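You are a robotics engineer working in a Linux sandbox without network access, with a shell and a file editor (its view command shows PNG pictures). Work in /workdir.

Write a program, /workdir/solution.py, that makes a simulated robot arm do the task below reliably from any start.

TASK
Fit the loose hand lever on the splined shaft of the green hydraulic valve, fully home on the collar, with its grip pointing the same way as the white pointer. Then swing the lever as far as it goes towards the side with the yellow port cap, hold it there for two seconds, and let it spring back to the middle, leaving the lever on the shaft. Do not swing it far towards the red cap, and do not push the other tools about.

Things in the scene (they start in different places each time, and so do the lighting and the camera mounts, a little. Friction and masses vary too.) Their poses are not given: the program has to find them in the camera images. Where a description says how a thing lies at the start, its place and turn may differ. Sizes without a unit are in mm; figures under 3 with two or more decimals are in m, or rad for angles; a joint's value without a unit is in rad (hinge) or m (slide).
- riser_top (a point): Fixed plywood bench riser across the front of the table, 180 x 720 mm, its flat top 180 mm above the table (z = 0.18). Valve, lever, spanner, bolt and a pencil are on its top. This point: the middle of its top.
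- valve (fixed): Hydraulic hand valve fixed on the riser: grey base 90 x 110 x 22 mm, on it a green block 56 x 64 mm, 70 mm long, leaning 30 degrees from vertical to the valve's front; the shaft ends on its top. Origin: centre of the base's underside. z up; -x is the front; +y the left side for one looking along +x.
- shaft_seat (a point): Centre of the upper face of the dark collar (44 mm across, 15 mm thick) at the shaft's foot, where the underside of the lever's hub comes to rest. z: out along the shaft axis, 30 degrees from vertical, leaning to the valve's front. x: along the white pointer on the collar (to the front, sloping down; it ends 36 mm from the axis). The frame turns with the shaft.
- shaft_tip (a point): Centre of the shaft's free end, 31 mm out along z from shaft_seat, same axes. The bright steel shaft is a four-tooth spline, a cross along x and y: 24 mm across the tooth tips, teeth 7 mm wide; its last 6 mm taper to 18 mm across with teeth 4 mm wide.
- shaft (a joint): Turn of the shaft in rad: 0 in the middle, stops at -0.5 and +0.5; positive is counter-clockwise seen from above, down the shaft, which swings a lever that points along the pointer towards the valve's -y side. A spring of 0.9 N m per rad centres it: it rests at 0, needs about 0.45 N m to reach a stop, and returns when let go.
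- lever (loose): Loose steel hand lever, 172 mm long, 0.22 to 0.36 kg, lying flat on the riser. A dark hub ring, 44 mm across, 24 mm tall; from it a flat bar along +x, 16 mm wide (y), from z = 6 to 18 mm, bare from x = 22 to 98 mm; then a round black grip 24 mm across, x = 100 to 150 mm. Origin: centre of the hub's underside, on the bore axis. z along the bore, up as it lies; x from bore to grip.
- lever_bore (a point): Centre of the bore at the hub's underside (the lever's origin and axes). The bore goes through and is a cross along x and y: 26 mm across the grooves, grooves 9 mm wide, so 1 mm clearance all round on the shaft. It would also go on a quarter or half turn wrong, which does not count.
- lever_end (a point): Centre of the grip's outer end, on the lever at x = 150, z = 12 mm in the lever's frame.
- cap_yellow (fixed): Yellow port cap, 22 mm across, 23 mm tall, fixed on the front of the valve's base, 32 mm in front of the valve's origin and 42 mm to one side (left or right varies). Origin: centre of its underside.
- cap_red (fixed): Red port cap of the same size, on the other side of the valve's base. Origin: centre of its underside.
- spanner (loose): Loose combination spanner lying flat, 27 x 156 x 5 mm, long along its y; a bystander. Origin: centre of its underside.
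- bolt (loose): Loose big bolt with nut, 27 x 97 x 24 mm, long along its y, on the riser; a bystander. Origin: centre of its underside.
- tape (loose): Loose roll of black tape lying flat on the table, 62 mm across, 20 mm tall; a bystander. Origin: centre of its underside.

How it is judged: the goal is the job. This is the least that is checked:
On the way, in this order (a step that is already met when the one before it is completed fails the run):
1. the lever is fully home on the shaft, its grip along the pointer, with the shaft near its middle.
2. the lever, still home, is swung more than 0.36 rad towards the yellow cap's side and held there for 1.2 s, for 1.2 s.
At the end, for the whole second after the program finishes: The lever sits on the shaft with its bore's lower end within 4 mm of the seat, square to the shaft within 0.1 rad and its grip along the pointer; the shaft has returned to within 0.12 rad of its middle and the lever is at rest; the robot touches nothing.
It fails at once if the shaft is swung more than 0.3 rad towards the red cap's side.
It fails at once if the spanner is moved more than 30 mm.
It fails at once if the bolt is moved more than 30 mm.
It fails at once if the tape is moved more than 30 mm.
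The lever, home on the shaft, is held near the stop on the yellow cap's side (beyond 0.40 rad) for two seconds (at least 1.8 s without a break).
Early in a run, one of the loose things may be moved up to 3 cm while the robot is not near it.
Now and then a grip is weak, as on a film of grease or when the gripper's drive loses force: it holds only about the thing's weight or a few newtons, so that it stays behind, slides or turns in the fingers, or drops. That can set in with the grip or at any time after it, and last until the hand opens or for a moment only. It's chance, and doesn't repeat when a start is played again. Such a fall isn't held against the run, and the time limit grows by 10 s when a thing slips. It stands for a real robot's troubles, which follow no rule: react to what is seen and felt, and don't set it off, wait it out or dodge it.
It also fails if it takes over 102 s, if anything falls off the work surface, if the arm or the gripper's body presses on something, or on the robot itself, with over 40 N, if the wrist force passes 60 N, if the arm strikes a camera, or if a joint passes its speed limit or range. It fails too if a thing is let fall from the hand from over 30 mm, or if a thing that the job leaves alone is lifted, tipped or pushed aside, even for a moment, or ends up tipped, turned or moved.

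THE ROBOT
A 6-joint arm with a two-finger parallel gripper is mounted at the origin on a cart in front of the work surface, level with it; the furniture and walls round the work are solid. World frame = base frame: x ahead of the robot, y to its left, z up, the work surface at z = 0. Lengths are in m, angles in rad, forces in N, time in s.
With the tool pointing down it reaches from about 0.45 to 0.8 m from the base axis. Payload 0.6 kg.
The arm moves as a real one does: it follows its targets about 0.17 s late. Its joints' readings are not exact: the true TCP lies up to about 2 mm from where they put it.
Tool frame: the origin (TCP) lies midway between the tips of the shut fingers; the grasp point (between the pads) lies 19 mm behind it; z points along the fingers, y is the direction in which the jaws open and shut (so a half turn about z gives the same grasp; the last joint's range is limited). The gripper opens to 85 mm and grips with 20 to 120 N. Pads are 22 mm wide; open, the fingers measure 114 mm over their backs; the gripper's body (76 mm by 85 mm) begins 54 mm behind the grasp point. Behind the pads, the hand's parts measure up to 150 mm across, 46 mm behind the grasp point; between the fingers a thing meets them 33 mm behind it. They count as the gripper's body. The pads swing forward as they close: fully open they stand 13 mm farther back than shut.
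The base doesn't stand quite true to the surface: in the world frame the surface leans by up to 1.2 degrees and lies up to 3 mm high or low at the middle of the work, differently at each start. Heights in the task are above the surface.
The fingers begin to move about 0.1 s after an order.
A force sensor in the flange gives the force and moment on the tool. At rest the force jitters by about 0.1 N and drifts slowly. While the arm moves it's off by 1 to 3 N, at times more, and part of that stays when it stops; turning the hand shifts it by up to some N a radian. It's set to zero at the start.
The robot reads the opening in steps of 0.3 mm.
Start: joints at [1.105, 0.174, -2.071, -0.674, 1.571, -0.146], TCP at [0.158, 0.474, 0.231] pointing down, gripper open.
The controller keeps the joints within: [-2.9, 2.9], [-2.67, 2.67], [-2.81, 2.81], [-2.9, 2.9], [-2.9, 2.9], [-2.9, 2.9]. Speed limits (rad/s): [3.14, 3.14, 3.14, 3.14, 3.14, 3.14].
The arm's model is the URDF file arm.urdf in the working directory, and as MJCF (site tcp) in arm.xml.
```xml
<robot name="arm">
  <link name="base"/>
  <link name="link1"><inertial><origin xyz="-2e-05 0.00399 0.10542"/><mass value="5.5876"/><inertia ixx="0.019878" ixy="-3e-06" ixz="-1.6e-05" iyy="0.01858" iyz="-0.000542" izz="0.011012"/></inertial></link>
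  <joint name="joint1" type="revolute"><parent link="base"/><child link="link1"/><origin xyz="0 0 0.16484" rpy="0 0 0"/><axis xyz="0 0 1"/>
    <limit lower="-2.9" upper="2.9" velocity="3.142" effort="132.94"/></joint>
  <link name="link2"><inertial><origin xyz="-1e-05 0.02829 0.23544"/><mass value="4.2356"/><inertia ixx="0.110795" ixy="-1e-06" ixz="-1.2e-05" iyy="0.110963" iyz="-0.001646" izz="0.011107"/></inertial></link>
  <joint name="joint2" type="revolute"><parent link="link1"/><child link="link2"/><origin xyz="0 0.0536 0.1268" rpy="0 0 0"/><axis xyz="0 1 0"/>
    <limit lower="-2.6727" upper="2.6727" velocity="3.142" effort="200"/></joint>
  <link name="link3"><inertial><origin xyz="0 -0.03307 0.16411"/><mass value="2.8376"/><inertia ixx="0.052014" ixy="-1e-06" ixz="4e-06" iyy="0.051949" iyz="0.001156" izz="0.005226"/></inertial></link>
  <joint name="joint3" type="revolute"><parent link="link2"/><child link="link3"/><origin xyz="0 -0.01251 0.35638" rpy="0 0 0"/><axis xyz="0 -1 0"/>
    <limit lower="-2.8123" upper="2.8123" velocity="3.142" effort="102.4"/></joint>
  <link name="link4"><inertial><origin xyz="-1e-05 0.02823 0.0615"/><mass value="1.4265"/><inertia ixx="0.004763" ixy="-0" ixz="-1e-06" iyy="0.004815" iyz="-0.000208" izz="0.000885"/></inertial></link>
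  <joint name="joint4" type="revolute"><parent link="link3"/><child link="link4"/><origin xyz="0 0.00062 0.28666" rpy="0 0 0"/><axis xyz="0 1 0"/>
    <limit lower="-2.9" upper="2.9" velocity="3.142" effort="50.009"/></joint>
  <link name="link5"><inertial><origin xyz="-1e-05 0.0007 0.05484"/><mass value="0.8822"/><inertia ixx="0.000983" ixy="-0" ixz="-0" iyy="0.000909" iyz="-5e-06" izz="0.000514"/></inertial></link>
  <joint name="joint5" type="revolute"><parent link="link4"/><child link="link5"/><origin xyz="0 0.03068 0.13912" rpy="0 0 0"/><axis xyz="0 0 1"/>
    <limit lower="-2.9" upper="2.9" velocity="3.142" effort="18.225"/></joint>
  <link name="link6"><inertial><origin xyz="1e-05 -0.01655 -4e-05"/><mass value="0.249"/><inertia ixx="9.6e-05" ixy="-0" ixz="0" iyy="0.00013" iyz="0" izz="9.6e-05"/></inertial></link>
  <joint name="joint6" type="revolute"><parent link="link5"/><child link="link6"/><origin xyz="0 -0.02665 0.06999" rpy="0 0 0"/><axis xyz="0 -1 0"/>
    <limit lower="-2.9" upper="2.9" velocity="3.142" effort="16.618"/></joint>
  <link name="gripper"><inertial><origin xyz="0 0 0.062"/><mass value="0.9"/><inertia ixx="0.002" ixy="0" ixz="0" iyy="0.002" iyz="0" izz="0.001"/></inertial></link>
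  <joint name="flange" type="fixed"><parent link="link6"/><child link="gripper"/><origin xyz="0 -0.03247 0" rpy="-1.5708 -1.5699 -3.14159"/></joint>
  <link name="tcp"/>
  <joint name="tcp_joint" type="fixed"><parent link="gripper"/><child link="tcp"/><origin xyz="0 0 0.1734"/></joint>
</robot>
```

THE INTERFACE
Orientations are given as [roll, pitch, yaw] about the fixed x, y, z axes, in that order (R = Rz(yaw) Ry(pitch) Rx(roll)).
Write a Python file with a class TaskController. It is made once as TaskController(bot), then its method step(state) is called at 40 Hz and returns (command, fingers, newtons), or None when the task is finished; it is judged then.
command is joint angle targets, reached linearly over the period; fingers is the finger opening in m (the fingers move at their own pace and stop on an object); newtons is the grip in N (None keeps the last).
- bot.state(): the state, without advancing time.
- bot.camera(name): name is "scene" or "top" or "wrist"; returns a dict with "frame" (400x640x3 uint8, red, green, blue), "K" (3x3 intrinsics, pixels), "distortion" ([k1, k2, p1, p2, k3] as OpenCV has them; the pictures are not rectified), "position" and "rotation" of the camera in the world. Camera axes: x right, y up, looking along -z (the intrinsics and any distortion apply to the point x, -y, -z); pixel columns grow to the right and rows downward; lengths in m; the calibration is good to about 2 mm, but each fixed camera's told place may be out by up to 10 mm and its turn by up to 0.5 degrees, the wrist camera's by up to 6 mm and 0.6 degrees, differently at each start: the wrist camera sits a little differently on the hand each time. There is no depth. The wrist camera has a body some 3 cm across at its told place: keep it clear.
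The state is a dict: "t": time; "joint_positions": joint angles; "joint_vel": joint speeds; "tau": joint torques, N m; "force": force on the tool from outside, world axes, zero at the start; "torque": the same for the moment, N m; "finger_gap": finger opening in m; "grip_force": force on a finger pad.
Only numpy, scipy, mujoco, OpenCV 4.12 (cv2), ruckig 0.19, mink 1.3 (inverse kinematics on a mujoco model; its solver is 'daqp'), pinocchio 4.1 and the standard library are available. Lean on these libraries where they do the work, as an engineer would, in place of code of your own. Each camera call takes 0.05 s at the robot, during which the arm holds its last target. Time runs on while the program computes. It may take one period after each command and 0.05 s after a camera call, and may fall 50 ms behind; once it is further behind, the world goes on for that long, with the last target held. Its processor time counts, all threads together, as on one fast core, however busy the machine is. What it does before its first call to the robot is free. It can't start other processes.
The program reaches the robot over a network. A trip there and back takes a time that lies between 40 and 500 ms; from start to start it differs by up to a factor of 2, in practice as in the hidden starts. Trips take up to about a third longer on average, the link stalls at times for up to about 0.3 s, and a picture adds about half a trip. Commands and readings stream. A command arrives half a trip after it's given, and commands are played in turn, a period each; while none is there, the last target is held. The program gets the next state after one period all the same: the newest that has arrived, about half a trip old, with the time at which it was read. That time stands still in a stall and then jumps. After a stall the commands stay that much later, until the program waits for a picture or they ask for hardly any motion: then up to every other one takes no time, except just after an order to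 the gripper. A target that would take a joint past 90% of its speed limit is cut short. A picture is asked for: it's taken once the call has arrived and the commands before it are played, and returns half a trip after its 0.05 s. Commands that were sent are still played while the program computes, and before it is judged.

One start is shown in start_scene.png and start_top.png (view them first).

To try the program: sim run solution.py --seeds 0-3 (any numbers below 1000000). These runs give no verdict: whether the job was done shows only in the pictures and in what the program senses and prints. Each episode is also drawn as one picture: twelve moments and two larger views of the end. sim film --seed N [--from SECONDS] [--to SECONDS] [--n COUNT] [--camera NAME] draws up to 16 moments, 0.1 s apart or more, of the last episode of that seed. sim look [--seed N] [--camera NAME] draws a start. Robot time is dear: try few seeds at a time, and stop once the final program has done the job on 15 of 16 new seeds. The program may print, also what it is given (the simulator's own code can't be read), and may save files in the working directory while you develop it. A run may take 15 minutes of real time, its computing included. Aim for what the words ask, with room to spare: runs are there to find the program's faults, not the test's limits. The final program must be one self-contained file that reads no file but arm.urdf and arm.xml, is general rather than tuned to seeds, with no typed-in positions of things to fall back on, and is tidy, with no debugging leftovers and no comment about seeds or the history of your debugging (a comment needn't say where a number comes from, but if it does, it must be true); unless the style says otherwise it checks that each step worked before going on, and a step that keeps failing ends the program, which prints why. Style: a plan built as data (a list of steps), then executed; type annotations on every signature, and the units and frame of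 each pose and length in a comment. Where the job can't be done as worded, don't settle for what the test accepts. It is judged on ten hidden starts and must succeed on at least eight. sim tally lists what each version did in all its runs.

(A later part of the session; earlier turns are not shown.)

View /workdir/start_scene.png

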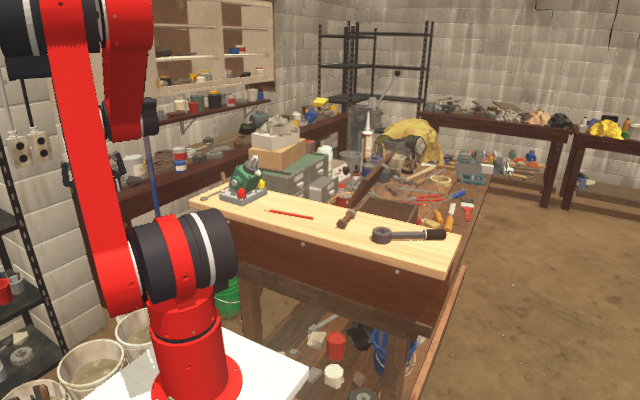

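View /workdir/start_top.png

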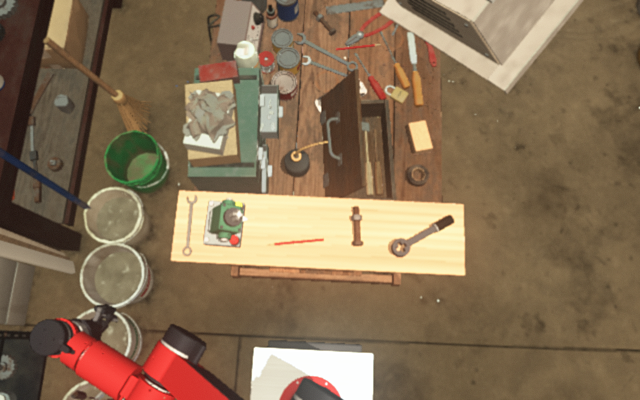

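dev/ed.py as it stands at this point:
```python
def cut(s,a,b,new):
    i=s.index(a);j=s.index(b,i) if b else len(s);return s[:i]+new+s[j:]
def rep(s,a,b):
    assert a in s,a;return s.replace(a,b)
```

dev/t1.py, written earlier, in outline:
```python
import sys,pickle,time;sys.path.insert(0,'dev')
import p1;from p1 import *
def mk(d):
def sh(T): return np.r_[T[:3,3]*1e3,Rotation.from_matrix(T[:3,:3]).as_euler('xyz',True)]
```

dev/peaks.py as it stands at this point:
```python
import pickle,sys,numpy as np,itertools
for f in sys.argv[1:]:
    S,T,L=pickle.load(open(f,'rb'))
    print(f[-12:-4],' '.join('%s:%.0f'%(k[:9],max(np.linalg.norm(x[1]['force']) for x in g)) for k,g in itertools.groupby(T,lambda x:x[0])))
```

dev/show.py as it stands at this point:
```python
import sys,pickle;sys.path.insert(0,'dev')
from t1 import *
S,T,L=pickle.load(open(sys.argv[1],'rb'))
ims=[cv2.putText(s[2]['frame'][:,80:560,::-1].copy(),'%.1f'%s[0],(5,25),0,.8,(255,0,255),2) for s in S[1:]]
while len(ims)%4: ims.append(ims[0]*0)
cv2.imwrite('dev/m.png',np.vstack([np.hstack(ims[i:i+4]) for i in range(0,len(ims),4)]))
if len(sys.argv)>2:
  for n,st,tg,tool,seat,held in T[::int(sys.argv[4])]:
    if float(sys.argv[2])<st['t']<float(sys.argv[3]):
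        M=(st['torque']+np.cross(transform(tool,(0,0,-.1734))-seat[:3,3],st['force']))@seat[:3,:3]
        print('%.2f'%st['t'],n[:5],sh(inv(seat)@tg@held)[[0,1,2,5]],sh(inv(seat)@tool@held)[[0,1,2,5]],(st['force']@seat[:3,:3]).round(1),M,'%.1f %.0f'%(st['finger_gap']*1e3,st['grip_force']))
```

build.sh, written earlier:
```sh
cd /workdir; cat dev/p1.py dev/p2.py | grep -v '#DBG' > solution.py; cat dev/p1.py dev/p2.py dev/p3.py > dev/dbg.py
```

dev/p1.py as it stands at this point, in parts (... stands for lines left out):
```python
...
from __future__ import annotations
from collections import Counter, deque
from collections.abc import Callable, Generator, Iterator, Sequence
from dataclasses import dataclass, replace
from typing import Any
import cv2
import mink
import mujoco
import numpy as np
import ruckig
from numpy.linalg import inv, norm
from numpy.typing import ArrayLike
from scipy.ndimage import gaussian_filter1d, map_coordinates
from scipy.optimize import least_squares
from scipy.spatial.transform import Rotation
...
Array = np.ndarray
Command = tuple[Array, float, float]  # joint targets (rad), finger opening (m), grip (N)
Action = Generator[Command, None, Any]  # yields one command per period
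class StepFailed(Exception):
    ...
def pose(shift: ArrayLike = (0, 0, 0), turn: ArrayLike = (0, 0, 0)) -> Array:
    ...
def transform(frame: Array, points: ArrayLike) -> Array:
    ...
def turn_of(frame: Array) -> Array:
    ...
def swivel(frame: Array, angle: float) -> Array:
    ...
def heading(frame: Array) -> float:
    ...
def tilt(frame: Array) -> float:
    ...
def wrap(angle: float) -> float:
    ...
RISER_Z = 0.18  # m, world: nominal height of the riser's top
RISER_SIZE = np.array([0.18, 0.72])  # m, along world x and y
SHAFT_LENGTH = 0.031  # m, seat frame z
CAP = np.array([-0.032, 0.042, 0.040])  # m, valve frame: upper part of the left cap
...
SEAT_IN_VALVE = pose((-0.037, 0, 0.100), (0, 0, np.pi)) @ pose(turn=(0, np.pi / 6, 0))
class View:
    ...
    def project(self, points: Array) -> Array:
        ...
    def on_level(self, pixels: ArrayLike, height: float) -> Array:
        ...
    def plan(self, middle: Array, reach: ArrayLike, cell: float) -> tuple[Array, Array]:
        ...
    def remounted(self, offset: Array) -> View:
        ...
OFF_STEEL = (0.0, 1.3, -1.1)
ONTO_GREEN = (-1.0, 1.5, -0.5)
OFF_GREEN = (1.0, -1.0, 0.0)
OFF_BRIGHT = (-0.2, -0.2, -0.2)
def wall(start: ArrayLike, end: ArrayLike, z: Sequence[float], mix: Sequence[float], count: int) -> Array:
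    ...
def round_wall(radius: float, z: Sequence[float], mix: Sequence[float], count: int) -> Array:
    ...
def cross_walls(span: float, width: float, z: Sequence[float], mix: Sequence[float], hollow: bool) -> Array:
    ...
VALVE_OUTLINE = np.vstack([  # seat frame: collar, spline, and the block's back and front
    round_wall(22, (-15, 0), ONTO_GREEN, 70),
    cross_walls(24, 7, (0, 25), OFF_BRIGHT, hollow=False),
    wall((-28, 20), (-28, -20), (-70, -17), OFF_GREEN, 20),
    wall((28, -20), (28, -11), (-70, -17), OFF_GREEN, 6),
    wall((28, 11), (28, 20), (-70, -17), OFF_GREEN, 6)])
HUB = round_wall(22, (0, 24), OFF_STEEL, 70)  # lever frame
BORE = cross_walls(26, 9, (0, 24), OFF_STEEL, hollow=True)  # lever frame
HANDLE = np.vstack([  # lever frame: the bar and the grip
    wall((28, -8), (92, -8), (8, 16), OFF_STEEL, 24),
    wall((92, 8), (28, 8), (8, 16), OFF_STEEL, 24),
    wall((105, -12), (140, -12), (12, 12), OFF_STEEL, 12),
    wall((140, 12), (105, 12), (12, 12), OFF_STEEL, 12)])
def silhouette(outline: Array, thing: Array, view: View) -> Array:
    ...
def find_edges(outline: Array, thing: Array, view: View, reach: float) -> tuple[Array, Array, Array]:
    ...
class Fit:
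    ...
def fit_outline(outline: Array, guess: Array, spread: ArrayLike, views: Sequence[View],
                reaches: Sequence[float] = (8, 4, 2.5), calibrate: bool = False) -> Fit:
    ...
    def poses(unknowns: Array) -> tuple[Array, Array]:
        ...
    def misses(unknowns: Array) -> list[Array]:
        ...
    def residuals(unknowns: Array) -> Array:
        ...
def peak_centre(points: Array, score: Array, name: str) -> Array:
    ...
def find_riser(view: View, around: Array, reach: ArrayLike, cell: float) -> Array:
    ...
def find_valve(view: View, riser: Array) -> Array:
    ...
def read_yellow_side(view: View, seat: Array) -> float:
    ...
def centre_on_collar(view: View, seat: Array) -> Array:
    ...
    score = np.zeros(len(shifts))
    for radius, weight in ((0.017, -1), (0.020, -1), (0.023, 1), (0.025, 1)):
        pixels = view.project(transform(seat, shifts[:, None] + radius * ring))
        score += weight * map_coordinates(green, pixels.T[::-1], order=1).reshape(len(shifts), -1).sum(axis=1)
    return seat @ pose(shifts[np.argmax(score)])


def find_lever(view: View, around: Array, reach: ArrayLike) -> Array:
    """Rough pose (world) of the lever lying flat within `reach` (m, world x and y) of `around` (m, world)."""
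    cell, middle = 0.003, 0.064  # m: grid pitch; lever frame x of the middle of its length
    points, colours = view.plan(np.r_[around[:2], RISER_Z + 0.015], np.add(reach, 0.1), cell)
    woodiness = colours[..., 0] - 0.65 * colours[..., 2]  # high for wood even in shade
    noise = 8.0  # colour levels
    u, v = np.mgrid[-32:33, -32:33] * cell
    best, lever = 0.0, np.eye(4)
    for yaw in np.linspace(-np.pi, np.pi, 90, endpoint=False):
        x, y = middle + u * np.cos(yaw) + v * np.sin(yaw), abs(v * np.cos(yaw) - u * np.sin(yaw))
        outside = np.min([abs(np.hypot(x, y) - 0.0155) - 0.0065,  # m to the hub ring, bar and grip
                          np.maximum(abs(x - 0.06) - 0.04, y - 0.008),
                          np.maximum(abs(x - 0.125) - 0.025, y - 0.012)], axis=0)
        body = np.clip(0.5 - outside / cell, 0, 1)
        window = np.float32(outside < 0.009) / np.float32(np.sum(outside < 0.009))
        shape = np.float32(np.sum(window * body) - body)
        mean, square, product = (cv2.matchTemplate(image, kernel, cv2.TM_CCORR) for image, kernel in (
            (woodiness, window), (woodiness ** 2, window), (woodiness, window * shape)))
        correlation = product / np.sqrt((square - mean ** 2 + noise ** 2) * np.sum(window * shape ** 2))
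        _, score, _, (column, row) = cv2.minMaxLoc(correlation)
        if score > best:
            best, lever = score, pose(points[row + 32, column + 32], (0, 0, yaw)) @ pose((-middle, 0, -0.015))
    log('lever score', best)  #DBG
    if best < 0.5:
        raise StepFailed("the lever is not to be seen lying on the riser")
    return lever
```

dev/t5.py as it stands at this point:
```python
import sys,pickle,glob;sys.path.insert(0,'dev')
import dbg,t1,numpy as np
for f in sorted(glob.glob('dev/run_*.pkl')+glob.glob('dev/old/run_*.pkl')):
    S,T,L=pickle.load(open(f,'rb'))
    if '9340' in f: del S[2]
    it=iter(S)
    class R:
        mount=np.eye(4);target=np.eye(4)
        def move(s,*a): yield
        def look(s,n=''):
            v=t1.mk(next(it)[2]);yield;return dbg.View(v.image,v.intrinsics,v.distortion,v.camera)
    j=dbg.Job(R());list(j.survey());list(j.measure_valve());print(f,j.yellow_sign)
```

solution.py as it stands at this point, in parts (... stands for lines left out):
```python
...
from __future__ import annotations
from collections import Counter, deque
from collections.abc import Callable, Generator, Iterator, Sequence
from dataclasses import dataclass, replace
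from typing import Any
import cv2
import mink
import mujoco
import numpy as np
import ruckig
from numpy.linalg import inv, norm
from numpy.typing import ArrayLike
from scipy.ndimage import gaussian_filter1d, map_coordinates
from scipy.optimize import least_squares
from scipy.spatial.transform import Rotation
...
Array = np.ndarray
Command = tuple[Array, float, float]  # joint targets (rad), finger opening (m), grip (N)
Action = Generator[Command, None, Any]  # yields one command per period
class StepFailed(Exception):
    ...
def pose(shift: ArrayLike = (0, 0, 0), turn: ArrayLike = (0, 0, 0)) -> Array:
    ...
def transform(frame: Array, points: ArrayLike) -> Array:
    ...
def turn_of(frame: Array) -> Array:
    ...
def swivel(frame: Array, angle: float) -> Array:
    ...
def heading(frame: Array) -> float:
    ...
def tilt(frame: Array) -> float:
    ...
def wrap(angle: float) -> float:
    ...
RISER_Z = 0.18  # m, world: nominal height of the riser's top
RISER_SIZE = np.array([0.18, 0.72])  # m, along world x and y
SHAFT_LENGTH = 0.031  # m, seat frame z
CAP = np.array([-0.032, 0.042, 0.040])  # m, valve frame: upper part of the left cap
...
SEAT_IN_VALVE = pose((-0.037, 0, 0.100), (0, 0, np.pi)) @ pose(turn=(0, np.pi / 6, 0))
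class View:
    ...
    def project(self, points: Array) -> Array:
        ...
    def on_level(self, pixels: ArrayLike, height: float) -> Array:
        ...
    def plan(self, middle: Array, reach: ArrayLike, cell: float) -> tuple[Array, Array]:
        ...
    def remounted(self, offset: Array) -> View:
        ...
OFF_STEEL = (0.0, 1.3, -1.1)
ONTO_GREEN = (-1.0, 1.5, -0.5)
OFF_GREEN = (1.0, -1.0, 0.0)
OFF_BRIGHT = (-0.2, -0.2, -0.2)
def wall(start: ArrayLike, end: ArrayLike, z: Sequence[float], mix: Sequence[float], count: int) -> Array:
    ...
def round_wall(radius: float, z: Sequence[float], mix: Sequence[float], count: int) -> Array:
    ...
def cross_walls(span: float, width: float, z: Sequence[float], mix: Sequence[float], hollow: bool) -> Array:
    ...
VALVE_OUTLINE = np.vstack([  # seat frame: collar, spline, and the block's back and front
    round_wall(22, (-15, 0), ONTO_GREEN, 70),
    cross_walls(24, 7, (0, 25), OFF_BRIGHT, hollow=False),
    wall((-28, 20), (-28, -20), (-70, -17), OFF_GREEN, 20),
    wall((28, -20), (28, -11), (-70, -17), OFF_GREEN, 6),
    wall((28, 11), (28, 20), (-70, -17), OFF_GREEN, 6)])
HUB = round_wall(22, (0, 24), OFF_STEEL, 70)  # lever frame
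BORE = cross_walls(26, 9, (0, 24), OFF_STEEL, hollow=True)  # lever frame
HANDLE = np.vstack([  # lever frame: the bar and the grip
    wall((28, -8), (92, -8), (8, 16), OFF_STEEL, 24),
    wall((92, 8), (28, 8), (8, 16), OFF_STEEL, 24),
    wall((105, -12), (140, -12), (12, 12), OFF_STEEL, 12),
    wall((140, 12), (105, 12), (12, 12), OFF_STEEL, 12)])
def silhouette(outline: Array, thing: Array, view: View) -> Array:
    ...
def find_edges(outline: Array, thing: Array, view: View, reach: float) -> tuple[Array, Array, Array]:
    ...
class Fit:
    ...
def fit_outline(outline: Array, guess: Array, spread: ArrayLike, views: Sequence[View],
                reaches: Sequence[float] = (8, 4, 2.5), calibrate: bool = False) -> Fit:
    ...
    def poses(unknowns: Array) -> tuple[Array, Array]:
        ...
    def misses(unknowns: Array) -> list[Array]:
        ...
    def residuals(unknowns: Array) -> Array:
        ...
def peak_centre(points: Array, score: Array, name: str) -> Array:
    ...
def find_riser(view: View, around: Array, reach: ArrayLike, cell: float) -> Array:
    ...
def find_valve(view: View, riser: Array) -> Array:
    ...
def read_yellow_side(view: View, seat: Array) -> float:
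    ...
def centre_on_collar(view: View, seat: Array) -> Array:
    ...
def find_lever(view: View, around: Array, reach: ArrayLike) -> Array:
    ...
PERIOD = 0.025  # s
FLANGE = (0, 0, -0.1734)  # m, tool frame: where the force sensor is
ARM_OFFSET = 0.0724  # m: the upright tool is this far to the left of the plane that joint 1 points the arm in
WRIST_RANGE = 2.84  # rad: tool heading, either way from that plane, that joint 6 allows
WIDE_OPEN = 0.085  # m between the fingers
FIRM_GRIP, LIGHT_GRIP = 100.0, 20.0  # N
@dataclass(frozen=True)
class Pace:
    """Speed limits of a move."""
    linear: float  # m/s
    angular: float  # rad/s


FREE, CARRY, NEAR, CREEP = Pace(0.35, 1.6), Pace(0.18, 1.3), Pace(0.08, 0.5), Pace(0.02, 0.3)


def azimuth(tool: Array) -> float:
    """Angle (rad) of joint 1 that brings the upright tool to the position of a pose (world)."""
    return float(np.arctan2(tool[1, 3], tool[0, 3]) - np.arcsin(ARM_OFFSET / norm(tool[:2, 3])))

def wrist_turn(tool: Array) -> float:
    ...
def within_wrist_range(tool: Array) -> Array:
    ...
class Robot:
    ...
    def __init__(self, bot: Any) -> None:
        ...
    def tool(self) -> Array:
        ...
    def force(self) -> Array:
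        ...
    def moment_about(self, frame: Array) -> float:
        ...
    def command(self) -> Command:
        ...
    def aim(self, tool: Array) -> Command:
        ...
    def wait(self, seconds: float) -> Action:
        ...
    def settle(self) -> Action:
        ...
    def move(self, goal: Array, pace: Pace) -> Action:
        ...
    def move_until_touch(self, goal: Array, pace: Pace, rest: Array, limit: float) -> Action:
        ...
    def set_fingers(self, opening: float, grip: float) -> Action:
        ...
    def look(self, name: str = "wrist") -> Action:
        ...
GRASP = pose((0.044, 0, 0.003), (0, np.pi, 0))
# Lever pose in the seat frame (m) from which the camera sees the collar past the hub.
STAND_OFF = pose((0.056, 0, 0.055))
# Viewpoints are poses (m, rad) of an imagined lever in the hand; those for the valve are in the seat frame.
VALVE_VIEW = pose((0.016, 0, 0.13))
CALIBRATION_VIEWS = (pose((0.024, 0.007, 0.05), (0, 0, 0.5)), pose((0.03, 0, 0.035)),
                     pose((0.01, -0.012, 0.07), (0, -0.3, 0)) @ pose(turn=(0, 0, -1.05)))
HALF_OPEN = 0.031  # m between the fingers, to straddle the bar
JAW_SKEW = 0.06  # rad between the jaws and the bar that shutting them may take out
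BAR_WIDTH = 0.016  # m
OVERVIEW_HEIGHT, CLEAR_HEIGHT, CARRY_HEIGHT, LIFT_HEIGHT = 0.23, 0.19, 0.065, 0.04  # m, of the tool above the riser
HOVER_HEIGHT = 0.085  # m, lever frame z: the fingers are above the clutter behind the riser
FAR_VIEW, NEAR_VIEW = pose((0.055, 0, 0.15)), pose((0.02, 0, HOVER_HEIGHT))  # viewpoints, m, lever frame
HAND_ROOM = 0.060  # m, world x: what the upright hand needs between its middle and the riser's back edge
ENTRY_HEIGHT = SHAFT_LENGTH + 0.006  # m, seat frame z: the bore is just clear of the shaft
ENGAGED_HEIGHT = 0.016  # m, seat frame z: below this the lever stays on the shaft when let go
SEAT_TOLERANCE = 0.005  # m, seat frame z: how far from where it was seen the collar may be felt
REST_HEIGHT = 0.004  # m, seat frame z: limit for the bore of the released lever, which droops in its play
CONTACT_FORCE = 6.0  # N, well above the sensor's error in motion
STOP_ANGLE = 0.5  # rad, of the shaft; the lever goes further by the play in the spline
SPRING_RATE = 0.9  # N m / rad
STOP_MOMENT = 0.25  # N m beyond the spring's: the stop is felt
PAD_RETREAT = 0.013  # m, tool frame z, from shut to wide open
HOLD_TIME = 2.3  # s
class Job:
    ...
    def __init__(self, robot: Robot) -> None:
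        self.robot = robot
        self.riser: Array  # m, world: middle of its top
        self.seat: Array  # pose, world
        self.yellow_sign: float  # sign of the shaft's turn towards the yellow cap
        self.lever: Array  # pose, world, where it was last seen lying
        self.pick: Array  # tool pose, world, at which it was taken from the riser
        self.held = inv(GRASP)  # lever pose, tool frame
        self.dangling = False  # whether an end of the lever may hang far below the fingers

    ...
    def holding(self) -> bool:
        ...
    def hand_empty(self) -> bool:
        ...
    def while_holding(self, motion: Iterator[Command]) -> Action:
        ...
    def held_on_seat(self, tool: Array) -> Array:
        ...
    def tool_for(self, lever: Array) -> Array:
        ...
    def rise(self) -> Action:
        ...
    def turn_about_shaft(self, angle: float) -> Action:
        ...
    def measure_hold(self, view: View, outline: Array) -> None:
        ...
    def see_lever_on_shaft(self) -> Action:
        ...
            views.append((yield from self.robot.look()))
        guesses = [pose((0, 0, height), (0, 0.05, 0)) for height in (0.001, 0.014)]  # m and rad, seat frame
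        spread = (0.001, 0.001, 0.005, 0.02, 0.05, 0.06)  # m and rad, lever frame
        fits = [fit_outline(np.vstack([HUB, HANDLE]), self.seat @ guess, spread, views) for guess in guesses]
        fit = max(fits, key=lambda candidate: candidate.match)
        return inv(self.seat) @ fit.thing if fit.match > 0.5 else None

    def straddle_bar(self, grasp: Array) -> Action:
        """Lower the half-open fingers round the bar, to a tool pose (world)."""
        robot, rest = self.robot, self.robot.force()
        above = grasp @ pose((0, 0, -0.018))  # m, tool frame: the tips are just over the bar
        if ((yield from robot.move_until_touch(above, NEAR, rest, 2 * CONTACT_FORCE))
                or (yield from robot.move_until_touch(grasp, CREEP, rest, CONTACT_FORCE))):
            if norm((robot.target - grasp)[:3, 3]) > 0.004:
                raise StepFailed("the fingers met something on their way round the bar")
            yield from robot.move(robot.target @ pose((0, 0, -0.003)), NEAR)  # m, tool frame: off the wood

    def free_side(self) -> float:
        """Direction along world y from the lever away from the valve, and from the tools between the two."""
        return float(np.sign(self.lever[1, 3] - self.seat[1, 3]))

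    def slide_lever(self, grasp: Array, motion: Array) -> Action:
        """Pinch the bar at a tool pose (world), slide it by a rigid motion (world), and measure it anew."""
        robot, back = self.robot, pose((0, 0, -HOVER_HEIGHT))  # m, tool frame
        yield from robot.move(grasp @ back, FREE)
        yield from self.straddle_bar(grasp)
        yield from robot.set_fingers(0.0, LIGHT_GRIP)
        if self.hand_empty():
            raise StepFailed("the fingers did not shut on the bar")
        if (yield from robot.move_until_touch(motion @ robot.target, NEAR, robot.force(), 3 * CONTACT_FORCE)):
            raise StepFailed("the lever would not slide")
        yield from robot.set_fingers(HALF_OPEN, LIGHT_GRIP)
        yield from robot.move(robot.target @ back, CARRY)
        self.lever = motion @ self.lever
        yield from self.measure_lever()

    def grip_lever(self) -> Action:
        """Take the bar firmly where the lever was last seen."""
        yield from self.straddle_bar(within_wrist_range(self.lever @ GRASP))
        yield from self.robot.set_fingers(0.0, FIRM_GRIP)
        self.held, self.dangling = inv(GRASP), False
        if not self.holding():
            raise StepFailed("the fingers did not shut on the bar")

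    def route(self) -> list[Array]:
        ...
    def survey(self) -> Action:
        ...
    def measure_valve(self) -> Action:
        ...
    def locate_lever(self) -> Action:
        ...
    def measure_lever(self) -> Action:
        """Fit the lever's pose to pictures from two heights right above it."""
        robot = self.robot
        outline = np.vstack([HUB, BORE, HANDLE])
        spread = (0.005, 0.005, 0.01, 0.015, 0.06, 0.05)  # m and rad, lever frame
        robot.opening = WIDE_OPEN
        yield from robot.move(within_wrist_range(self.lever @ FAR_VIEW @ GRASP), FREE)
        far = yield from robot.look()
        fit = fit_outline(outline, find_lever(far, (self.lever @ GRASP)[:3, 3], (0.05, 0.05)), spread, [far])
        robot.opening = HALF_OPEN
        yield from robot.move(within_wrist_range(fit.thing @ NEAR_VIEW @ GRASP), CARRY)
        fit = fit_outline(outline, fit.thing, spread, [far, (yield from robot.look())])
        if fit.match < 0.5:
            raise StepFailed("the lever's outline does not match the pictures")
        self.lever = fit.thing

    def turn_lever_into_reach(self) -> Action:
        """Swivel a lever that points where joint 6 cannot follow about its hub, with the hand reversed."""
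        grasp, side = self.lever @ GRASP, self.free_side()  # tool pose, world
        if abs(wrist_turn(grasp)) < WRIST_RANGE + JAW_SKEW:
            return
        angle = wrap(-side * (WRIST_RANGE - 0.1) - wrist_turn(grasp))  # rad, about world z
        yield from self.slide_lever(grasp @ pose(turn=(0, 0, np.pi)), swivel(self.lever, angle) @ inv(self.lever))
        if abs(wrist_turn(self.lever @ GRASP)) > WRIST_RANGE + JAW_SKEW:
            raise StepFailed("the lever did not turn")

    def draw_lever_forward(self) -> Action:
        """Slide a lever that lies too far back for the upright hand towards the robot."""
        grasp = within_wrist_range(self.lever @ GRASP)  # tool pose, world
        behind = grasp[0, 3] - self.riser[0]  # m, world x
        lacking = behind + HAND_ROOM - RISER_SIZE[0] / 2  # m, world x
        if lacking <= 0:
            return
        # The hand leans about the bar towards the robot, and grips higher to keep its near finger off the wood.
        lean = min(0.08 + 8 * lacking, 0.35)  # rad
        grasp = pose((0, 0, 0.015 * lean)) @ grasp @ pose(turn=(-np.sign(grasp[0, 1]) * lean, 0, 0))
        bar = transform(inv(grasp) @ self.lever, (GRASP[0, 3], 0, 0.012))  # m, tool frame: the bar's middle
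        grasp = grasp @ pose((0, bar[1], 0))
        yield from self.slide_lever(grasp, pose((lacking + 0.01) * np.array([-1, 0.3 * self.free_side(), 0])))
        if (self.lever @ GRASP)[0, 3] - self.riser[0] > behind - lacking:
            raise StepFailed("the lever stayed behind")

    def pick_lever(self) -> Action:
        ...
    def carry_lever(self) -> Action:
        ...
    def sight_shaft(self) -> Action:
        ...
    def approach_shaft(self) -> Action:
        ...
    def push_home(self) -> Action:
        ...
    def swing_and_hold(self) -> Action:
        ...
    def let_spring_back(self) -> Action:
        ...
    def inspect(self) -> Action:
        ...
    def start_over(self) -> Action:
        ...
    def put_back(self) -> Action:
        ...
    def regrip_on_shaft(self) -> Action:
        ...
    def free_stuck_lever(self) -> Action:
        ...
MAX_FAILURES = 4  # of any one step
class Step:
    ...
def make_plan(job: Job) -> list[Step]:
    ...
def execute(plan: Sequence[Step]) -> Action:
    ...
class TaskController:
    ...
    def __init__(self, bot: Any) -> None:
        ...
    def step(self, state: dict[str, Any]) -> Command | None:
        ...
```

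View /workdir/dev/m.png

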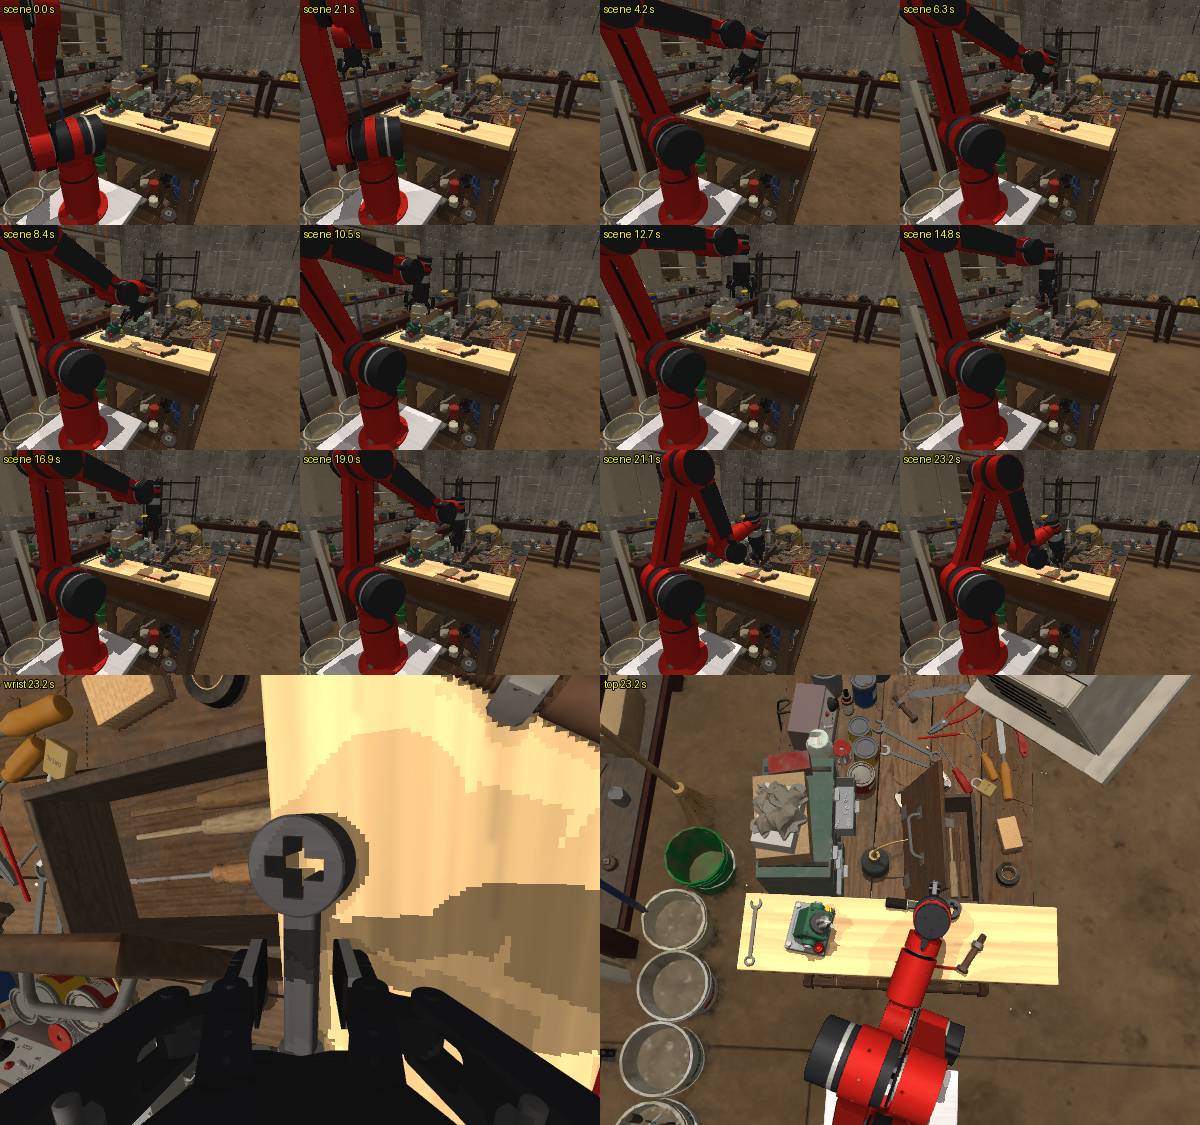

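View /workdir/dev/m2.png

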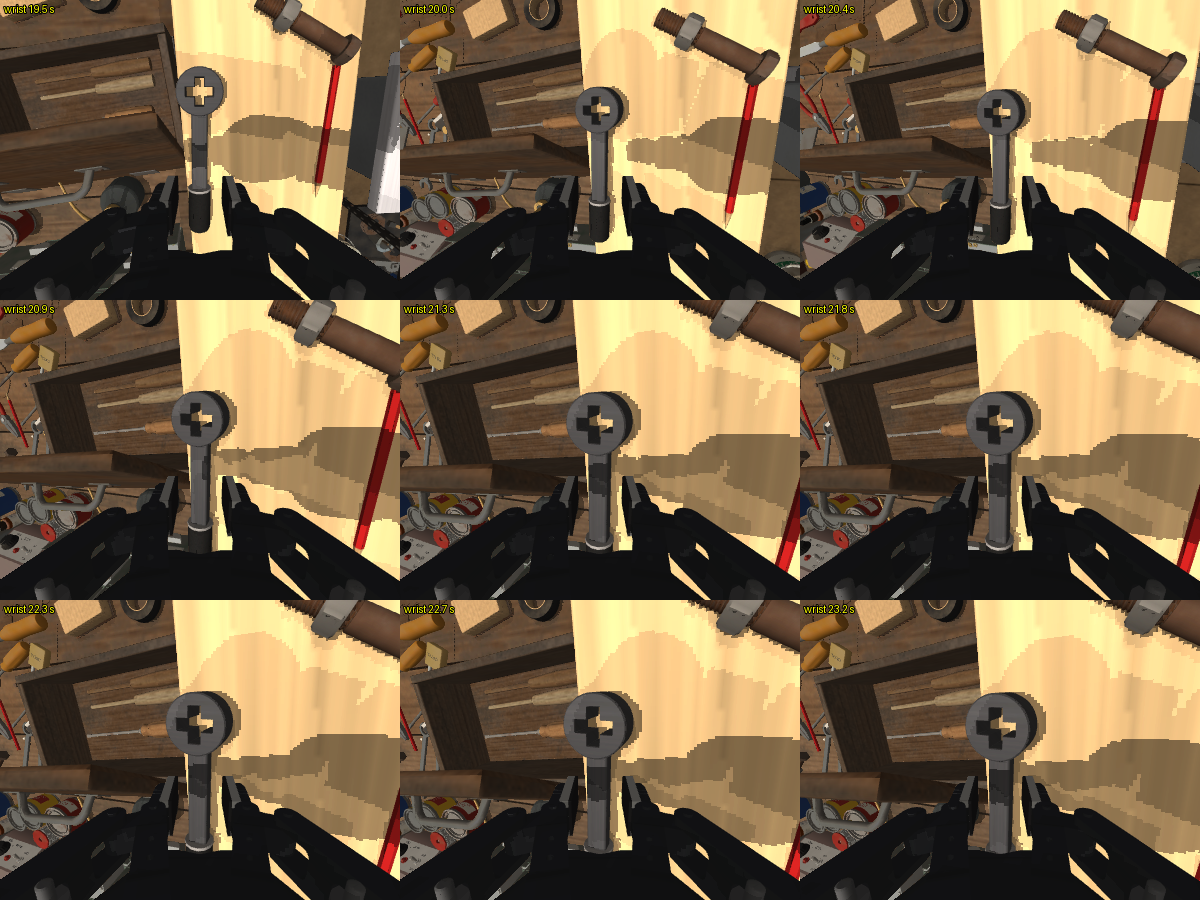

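```bash
cd /workdir/dev; python3 - <<'E'
from ed import *
s=open('p1.py').read()
s=cut(s,"        x, y = middle + u * np.cos","        body = np.clip",'''        outside = gap_to_lever(middle + u * np.cos(yaw) + v * np.sin(yaw), v * np.cos(yaw) - u * np.sin(yaw))
''')
s=rep(s,"def find_lever",'''def gap_to_lever(x: Array, y: Array) -> Array:
    """Distance (m) from points (m, lever frame) to the hub ring, bar or grip; negative inside them."""
    return np.min([abs(np.hypot(x, y) - 0.0155) - 0.0065,
                   np.maximum(abs(x - 0.06) - 0.04, abs(y) - 0.008),
                   np.maximum(abs(x - 0.125) - 0.025, abs(y) - 0.012)], axis=0)


def find_lever''')
s+='''

def clearest_slide(view: View, lever: Array, goals: Sequence[Array]) -> Array:
    """The first of the goals to which the lever slides past the fewest things; all poses in the world."""
    points, colours = view.plan(transform(lever, (0.064, 0, 0.012)), (0.16, 0.16), 0.003)
    woodiness = colours @ OFF_STEEL
    things = transform(inv(lever), points[woodiness < 0.55 * np.percentile(woodiness, 85)])  # m, lever frame
    things = things[gap_to_lever(*things.T[:2]) > 0.008]
    margin = 0.018  # m round the lever

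    def crowding(goal: Array) -> float:
        motion = inv(lever) @ goal  # pose, lever frame
        stages = [pose(part * motion[:3, 3], part * turn_of(motion)) for part in (0.5, 0.75, 1)]
        return sum(np.clip(margin - gap_to_lever(*transform(inv(stage), things).T[:2]), 0, None).sum()
                   for stage in stages)

    log('crowding', np.array([crowding(g) for g in goals]))  #DBG
    return min(goals, key=crowding)
'''
open('p1.py','w').write(s)
s=open('p2.py').read()
s=cut(s,"    def free_side","        yield from robot.set_fingers(0.0, LIGHT",'''    def slide_lever(self, grasp: Array, goals: Sequence[Array]) -> Action:
        """Pinch the bar at a tool pose, slide the lever to the clearest goal pose (world), and measure it anew."""
        robot, back = self.robot, pose((0, 0, -HOVER_HEIGHT))  # m, tool frame
        motion = clearest_slide(self.surroundings, self.lever, goals) @ inv(self.lever)  # rigid motion, world
        robot.opening = BARELY_OPEN
        yield from robot.move(grasp @ back, FREE)
        yield from self.straddle_bar(grasp, FEEL)
''')
s=rep(s,"        yield from robot.set_fingers(HALF_OPEN, LIGHT_GRIP)\n        yield from robot.move(robot.target @ back","        yield from robot.set_fingers(BARELY_OPEN, LIGHT_GRIP)\n        yield from robot.move(robot.target @ back")
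s=rep(s,"straddle_bar(self, grasp: Array)","straddle_bar(self, grasp: Array, pace: Pace)")
s=rep(s,"Lower the half-open fingers round the bar, to a tool pose (world).","Lower the fingers round the bar to a tool pose (world), the last part at `pace`.")
s=rep(s,"move_until_touch(grasp, CREEP, rest","move_until_touch(grasp, pace, rest")
s=rep(s,"straddle_bar(within_wrist_range(self.lever @ GRASP))","straddle_bar(within_wrist_range(self.lever @ GRASP), CREEP)")
s=rep(s,"FREE, CARRY, NEAR, CREEP = Pace(0.35, 1.6), Pace(0.18, 1.3), Pace(0.08, 0.5), Pace(0.02, 0.3)","FREE, CARRY, NEAR = Pace(0.35, 1.6), Pace(0.18, 1.3), Pace(0.08, 0.5)\nCREEP, FEEL = Pace(0.014, 0.3), Pace(0.006, 0.3)  # slow, since a touch stops the arm over half a second late")
s=rep(s,"JAW_SKEW =","BARELY_OPEN = 0.025  # m between the fingers, where room is tight\nJAW_SKEW =")
s=rep(s,"        self.pick: Array","        self.surroundings: View  # the lever and what lies round it\n        self.pick: Array")
s=rep(s,"        self.lever = fit.thing\n","        self.lever, self.surroundings = fit.thing, far\n")
s=rep(s,"grasp, side = self.lever @ GRASP, self.free_side()","grasp = self.lever @ GRASP")
s=cut(s,"        angle = wrap(-side","        if abs(wrist_turn(self.lever",'''        angles = [wrap(side * (WRIST_RANGE - 0.1) - wrist_turn(grasp)) for side in (1, -1)]  # rad, about world z
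        goals = [swivel(self.lever, angle) for angle in sorted(angles, key=abs)]
        yield from self.slide_lever(grasp @ pose(turn=(0, 0, np.pi)), goals)
''')
s=cut(s,"        yield from self.slide_lever(grasp, pose((lacking","        if (self.lever @ GRASP)[0, 3]",'''        shifts = [(lacking + 0.008) * np.array([-1, aside, 0]) for aside in (0, 0.35, -0.35, 0.7, -0.7)]  # m, world
        yield from self.slide_lever(grasp, [pose(shift) @ self.lever for shift in shifts])
''')
s=rep(s,"min(0.08 + 8 * lacking, 0.35)","min(0.08 + 9 * lacking, 0.4)")
s=rep(s,"pose((0, bar[1], 0))","pose((0, bar[1] - 0.001 * np.sign(grasp[0, 1]), 0))  # the far pad passes close to the bar")
open('p2.py','w').write(s)
E
cd ..; sh dev/build.sh; mv dev/run_* dev/old; cat > dev/t9.py <<'E'
import sys,pickle,glob;sys.path.insert(0,'dev')
from t1 import *
ims=[]
for f in sorted(glob.glob('dev/old/run_*'))[:15]:
    S,T,L=pickle.load(open(f,'rb'));t,a=[(t,a) for t,a in L if isinstance(a[0],str) and a[0]=='lever'][0];s=[s for s in S if s[0]<t][-1];v=mk(s[2]).remounted(s[3])
    P,C=v.plan(transform(a[1],(.064,0,.012)),(.16,.16),.003);w=C@OFF_STEEL;m=w<.55*np.percentile(w,85);C=C[...,::-1].copy();C[m,0]=200;ims.append(cv2.resize(C,(320,320)))
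    if '3e7a' in f: clearest_slide(v,a[1],[swivel(a[1],x) for x in (-.42,.38)])
ims+=[ims[0]*0]*(15-len(ims));cv2.imwrite('dev/m2.png',np.vstack([np.hstack(ims[i:i+5]) for i in (0,5,10)]).astype(np.uint8))
E
python3 dev/t9.py; sim run dev/dbg.py --seeds 303 | grep -v -e block -e score;  python3 dev/peaks.py dev/run_*; python3 dev/show.py dev/run_*
```

View /workdir/dev/m2.png

View /workdir/dev/m.png

```text
crowding [0.29 2.2 ]
seed 303: ran (68.42 s, 0.81 s of it while the program computed)
  peaks (forces smoothed over 0.04 s; joint_speed as a share of its limit): {'wrist_N': 24.79, 'joint_speed': 0.85}
  printed:
    0.0 == survey 
    0.3 [0.44 0.   0.18] [451.25 159.92 280.     0.    30.   -98.58]
    0.3 == measure valve 
    4.4 [443.32 167.69 283.75   0.    30.   -98.58] [442.98 170.96 278.93  -0.56  29.56 -98.79] 0.8867
    11.3 valve [438.46 166.1  280.08  -0.67  29.65 -98.7 ] [-5.37  3.76 -1.96 -0.13  0.36  0.11] 0.8133
    11.3 cap 220.93848 185.8913 58.520733
    11.3 cap 150.795 29.251236 25.983763
    11.3 == locate lever 
    13.6 riser [436.36  -3.83 180.  ]
    13.6 == measure lever 
    16.8 lever [ 502.21 -115.45  177.63    0.54    2.03   86.08] 0.8842
    18.9 lever [ 502.85 -114.7   180.16    0.96    1.3    86.08] 0.8947
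    18.9 == turn lever into reach 
    18.9 == draw lever forward 
    18.9 crowding [0.   0.   0.02 0.   1.17]
    32.4 lever [ 454.   -115.11  178.57    0.31    2.3    86.5 ] 0.8947
    34.6 lever [ 454.63 -114.28  180.36    0.56    0.87   86.42] 0.9421
    34.6 == pick lever 
    39.5 grip 0.013 101.5354
    41.5 hold [ 0.5  -0.77 -1.03  0.04 -0.78 -0.04] 0.8898 100.8725
    41.5 == carry lever 
    44.6 == sight shaft 
    46.7 hold [ 0.44 -0.07 -0.28  0.08 -1.   -0.02] 0.7797 100.9268
    46.7 align [-0.36  0.21 -0.01 -0.   -0.   -0.  ] 0.7267
    46.7 == approach shaft 
    48.5 == push home 
    52.6 pushed [ 0.37 -0.   -0.95] [ 5.49 -3.38  6.38] [ 0.24  0.53  1.79  0.14 -0.05  0.08]
    54.5 hold [-0.46 -0.09  0.39  0.02  1.38 -0.  ] 0.8 101.6609
    54.5 home [-0.21  0.33  2.2   0.11  1.35  0.05] [ 5.29 -1.07  5.41]
    54.5 == swing and hold 
    Held the lever at 0.62 rad, pressing on the stop with 0.6 N m.
    59.8 held 0.6295 0.623 0.5862 -0.1184
    59.8 == let spring back 
    62.6 == inspect 
    66.9 on shaft [-0.53  0.73  2.79  0.37  5.08  0.65] 0.8028
    The lever rests 2.8 mm above the seat, tilted 0.089 rad and turned 0.011 rad.
    Done: the lever is fitted, was held at the yellow stop and is back in the middle.
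    dev/run_85dc09a4.pkl
    peak let spring back 60.1167 [-18.5   -9.47  10.09]
seed 303 drawn, picture: /workdir/pics/film_35_303.png
1 run
85dc09a4 survey:0 measure v:5 locate le:7 measure l:10 draw leve:10 pick leve:17 carry lev:10 sight sha:5 approach :4 push home:19 swing and:22 let sprin:23 inspect:5
```

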